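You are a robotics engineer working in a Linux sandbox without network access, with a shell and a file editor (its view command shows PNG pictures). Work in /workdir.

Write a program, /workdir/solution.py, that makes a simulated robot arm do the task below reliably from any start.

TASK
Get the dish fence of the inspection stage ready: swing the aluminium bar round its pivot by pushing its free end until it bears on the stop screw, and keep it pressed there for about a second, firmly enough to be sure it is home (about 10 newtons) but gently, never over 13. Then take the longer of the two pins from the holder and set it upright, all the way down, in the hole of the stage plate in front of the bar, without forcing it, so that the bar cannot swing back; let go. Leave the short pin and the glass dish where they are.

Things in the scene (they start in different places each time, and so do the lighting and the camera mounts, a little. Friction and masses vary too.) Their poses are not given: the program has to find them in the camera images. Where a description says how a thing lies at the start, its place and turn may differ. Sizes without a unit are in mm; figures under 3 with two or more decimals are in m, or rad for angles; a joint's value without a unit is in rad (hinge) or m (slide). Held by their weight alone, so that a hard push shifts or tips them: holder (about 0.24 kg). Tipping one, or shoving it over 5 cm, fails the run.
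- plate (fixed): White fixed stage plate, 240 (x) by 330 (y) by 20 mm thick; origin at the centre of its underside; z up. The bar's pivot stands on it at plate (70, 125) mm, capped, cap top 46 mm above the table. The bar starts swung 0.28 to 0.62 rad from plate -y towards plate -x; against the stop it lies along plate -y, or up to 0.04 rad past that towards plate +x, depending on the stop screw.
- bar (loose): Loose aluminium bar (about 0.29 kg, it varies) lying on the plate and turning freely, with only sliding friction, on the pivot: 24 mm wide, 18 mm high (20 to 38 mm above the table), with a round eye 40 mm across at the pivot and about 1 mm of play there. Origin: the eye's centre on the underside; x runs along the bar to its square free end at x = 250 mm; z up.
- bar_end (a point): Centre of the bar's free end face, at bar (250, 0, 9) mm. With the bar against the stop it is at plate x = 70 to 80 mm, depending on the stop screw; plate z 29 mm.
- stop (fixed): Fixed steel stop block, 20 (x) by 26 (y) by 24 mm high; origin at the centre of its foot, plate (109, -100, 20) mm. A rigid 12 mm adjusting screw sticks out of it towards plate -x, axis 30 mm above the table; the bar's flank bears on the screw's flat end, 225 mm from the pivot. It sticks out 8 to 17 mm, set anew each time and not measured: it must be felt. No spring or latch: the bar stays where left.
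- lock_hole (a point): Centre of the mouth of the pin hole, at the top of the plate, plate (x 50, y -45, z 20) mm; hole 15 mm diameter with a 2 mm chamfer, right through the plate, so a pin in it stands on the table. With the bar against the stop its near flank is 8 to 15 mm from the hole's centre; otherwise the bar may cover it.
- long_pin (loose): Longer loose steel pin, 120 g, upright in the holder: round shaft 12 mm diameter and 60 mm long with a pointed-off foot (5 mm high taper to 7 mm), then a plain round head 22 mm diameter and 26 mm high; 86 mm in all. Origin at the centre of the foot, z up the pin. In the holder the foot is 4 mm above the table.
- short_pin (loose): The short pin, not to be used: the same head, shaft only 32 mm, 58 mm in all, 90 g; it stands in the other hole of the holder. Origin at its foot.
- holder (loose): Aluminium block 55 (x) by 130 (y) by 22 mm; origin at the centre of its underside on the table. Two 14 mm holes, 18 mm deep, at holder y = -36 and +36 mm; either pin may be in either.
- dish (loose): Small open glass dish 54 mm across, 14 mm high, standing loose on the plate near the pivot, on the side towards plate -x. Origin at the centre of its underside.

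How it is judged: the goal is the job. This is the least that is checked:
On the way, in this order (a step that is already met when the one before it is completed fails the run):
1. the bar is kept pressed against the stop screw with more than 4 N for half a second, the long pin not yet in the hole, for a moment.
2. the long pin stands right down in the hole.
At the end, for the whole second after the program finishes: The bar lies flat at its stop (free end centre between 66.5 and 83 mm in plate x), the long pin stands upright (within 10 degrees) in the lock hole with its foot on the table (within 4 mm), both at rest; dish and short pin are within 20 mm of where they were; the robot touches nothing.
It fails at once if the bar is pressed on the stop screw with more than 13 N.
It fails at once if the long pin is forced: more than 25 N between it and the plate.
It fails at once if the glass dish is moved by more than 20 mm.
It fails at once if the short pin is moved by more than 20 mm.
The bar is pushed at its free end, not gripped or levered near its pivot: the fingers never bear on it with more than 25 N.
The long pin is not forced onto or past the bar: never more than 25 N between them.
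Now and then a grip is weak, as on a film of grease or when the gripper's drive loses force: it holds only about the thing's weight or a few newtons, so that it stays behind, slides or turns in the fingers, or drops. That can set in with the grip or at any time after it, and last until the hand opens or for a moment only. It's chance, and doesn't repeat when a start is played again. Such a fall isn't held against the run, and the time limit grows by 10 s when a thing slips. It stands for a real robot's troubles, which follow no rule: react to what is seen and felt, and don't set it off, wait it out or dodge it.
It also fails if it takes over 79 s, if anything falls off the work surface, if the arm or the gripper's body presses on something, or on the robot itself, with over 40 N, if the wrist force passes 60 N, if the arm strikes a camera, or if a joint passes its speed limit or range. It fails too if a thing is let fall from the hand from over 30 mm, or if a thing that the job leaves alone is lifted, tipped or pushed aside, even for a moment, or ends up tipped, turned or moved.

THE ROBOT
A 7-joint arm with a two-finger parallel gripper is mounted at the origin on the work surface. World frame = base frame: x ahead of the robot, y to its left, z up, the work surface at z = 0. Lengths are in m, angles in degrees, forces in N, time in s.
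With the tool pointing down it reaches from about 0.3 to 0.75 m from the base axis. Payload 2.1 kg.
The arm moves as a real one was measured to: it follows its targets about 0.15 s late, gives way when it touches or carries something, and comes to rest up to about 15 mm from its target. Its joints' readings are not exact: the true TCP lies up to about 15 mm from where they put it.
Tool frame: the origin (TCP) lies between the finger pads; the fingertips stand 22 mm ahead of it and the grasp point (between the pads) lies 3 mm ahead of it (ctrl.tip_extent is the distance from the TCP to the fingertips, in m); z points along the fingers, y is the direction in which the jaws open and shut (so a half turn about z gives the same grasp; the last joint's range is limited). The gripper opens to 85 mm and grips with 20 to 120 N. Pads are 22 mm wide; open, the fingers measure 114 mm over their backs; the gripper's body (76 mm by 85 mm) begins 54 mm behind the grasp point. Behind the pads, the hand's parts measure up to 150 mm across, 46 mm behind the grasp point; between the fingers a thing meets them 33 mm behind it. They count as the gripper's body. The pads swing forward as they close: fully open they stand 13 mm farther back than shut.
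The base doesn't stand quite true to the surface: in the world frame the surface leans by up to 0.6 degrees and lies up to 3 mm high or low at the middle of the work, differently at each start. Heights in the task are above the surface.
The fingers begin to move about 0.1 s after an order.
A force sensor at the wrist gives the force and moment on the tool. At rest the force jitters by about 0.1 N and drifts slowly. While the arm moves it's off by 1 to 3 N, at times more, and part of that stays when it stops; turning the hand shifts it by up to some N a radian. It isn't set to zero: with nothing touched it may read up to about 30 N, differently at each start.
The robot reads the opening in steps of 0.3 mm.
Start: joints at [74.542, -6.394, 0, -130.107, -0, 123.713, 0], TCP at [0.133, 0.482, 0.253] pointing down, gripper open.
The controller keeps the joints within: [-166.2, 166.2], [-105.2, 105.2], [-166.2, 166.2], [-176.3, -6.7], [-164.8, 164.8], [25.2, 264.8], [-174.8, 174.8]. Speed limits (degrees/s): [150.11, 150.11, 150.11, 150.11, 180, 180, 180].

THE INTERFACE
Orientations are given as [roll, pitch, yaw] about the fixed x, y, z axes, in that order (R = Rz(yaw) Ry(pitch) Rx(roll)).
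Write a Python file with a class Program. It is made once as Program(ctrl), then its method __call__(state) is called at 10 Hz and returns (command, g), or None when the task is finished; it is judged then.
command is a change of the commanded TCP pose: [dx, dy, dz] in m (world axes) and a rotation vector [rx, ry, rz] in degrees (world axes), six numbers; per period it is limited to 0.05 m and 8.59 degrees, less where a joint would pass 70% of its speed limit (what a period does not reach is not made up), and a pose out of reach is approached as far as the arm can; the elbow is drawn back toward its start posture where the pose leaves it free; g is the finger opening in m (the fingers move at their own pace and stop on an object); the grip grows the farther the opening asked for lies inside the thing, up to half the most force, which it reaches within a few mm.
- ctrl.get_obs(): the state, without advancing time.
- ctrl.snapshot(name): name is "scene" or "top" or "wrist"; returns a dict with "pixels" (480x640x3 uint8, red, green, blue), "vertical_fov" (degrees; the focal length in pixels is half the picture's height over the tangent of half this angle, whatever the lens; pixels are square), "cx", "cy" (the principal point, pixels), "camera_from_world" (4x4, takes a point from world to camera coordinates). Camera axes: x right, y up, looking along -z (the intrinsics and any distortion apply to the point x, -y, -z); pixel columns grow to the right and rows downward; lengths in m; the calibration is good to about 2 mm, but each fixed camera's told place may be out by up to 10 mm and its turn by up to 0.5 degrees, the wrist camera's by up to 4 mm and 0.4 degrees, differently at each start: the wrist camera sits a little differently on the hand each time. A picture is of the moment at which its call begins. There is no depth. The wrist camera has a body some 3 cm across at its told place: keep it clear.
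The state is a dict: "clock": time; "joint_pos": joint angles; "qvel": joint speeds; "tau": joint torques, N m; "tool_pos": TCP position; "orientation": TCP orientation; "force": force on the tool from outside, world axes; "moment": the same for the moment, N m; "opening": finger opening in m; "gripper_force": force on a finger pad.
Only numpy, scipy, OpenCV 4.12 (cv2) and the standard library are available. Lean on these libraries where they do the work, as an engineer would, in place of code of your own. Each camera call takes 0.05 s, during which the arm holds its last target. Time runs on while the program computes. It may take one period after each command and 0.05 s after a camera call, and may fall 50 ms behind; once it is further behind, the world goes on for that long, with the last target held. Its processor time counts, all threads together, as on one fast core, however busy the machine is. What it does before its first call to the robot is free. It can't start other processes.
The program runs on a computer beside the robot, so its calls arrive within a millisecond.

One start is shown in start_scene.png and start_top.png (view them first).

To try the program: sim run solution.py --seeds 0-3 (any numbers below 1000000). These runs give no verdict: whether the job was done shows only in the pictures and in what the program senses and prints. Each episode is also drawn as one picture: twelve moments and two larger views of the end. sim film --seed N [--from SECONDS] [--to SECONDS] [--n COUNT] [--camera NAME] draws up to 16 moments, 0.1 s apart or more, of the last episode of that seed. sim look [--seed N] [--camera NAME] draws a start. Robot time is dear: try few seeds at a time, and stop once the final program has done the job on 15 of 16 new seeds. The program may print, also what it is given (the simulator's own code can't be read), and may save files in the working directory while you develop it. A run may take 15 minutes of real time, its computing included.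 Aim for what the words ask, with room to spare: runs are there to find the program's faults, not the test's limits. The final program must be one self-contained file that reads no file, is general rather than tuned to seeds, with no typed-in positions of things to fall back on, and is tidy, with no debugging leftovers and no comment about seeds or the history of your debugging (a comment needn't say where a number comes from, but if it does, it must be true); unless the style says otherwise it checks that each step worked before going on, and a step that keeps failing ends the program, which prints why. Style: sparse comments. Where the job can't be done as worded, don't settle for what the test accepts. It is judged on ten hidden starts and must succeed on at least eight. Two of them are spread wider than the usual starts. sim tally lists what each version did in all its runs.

View /workdir/start_scene.png

View /workdir/start_top.png

```bash
cd /workdir; ls -la; sim --help; sim run --help; sim look --help; sim film --help; nproc; python3 -c "import cv2,scipy,numpy;print(cv2.__version__,scipy.__version__,numpy.__version__)"
```

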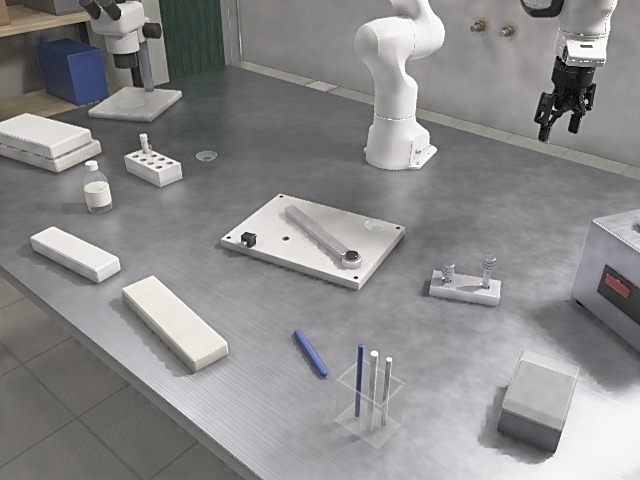

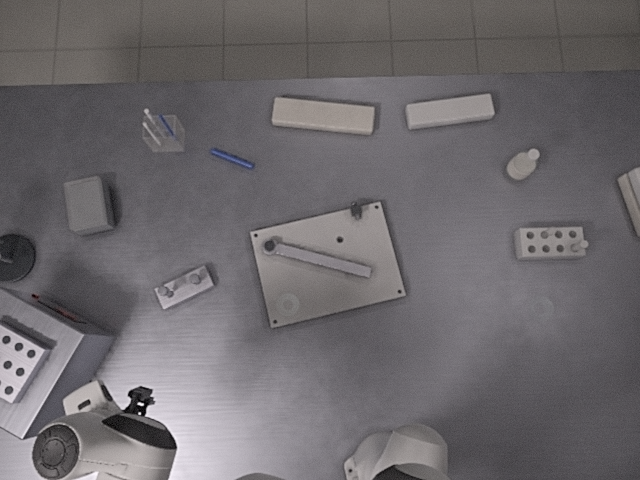

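```text
total 844
drwxr-xr-x  3 agent agent   4096 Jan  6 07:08 .
drwxr-xr-x 23 root  root    4096 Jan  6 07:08 ..
drwxr-xr-x  2 agent agent   4096 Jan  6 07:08 pics
-rw-r--r--  1 agent agent 418225 Jan  1  1970 start_scene.png
-rw-r--r--  1 agent agent 427248 Jan  1  1970 start_top.png
usage: sim [-h] {run,look,film,tally} ...

positional arguments:
  {run,look,film,tally}

options:
  -h, --help            show this help message and exit
usage: sim run [-h] [--seeds SEEDS] [--film] program

positional arguments:
  program

options:
  -h, --help     show this help message and exit
  --seeds SEEDS
  --film
usage: sim look [-h] [--seed SEED] [--camera CAMERA]

options:
  -h, --help       show this help message and exit
  --seed SEED
  --camera CAMERA
usage: sim film [-h] [--seed SEED] [--from START] [--to STOP] [--n N]
                [--camera CAMERA]

options:
  -h, --help       show this help message and exit
  --seed SEED
  --from START
  --to STOP
  --n N
  --camera CAMERA
4
4.12.0 1.16.1 2.3.5
```

```bash
cd /workdir; for s in 1 2 3; do sim look --seed $s; done; sim look --seed 1 --camera wrist; ls pics
```

```text
picture: /workdir/pics/look_1.png
picture: /workdir/pics/look_2.png
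picture: /workdir/pics/look_3.png
picture: /workdir/pics/look_4.png
look_1.png
look_2.png
look_3.png
look_4.png
```

View /workdir/pics/look_1.png

View /workdir/pics/look_2.png

View /workdir/pics/look_4.png

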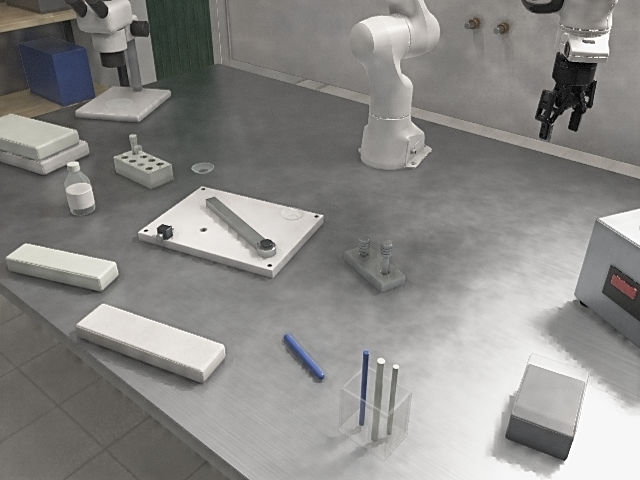

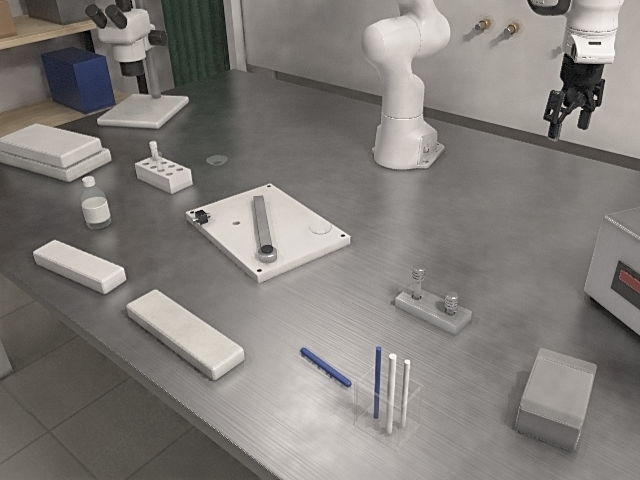

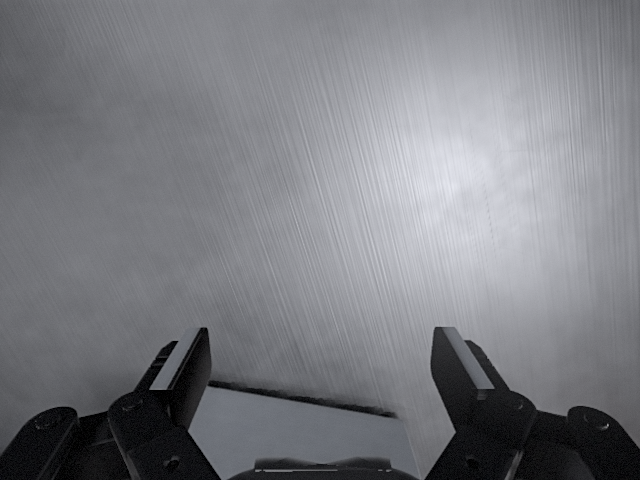

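```bash
cd /workdir; mkdir -p dev/data; cat > dev/grab.py <<'E'
import pickle, time, numpy as np, os
class Program:
    def __init__(s, ctrl): s.c=ctrl
    def __call__(s, st):
        d={n:s.c.snapshot(n) for n in ("top","scene","wrist")}
        d['st']=st
        n=len([f for f in os.listdir('/workdir/dev/data') if f.startswith('g')])
        pickle.dump(d,open(f'/workdir/dev/data/g{time.time():.3f}.pkl','wb'))
        np.set_printoptions(precision=4,suppress=True)
        print(st, s.c.tip_extent, [a for a in dir(s.c) if not a.startswith('_')])
        for n in ("top","scene","wrist"):
            print(n,{k:v for k,v in d[n].items() if k not in('pixels','camera_from_world')}); print(np.linalg.inv(d[n]['camera_from_world']))
        return None
E
time sim run dev/grab.py --seeds 0-1; ls dev/data
```

```text
seed 0: ran (1.45 s)
  peaks (forces smoothed over 0.04 s; joint_speed as a share of its limit): {'wrist_N': 0.05, 'joint_speed': 0.0}
  printed:
    {'clock': 0.0, 'joint_pos': array([  74.5417,   -6.0835,    0.0008, -130.0676,   -0.    ,  123.7213,
              0.0003]), 'qvel': array([-0.0618,  0.0046, -0.0303,  0.0146,  0.0361,  0.0791, -0.0064]), 'tau': array([ -0.0957, -28.2267,  -0.1435,  23.4987,   0.6567,   2.5512,
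            -0.0433]), 'tool_pos': array([0.1332, 0.4818, 0.2509]), 'orientation': array([179.9999,   0.2627,  74.5422]), 'force': array([ 2.5691,  4.8361, -8.0939]), 'moment': array([ 0.1223, -0.1617, -0.0597]), 'gripper_force': 0.0, 'opening': 0.085428} 0.022 ['PlanningError', 'get_obs', 'snapshot', 'tip_extent']
    top {'vertical_fov': 47.67538941290478, 'cx': 319.0688334451061, 'cy': 242.14560126732948}
    [[-0.0259  0.9771 -0.2112  0.2386]
     [-0.9996 -0.027  -0.0024  0.1393]
     [-0.0081  0.211   0.9775  1.3165]
     [ 0.      0.      0.      1.    ]]
    scene {'vertical_fov': 43.6441762932259, 'cx': 318.6353443346286, 'cy': 239.3119795999804}
    [[-0.6539 -0.4076  0.6375  1.2983]
     [ 0.7564 -0.3698  0.5395  0.8423]
     [ 0.0159  0.835   0.5501  0.7423]
     [ 0.      0.      0.      1.    ]]
    wrist {'vertical_fov': 63.52678160961752, 'cx': 318.8491121749273, 'cy': 245.24330436288218}
    [[-0.9633 -0.2542 -0.0865  0.1143]
     [ 0.2685 -0.9123 -0.3093  0.4002]
     [-0.0003 -0.3212  0.947   0.3724]
     [ 0.      0.      0.      1.    ]]
seed 1: ran (1.45 s)
  peaks (forces smoothed over 0.04 s; joint_speed as a share of its limit): {'wrist_N': 0.05, 'joint_speed': 0.0}
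  printed:
    {'clock': 0.0, 'joint_pos': array([  74.5418,   -6.0825,    0.0021, -130.0677,    0.    ,  123.722 ,
             -0.0001]), 'qvel': array([-0.0487,  0.0056,  0.0604,  0.0363,  0.0313,  0.0506, -0.0054]), 'tau': array([ -0.2678, -27.9685,  -0.3158,  23.6348,   0.7054,   2.5889,
            -0.044 ]), 'tool_pos': array([0.1332, 0.4818, 0.2509]), 'orientation': array([179.9998,   0.2631,  74.5439]), 'force': array([ 0.6921, -4.6829, -2.0891]), 'moment': array([-0.0512,  0.0067, -0.0488]), 'gripper_force': 0.0, 'opening': 0.085428} 0.022 ['PlanningError', 'get_obs', 'snapshot', 'tip_extent']
    top {'vertical_fov': 47.67538941290478, 'cx': 319.0688334451061, 'cy': 242.14560126732948}
    [[-0.0374  0.9769 -0.2103  0.227 ]
     [-0.9992 -0.039  -0.0033  0.1594]
     [-0.0114  0.21    0.9776  1.334 ]
     [ 0.      0.      0.      1.    ]]
    scene {'vertical_fov': 43.6441762932259, 'cx': 318.6353443346286, 'cy': 239.3119795999804}
    [[-0.6382 -0.4026  0.6562  1.3084]
     [ 0.7698 -0.348   0.5352  0.8265]
     [ 0.0129  0.8467  0.532   0.6866]
     [ 0.      0.      0.      1.    ]]
    wrist {'vertical_fov': 63.52678160961752, 'cx': 318.8491121749273, 'cy': 245.24330436288218}
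    [[-0.9633 -0.2542 -0.0865  0.1143]
     [ 0.2685 -0.9123 -0.3093  0.4002]
     [-0.0003 -0.3212  0.947   0.3724]
     [ 0.      0.      0.      1.    ]]
2 run
g1799219335.393.pkl
g1799219335.984.pkl

real	0m4.295s
user	0m0.021s
sys	0m0.004s
```

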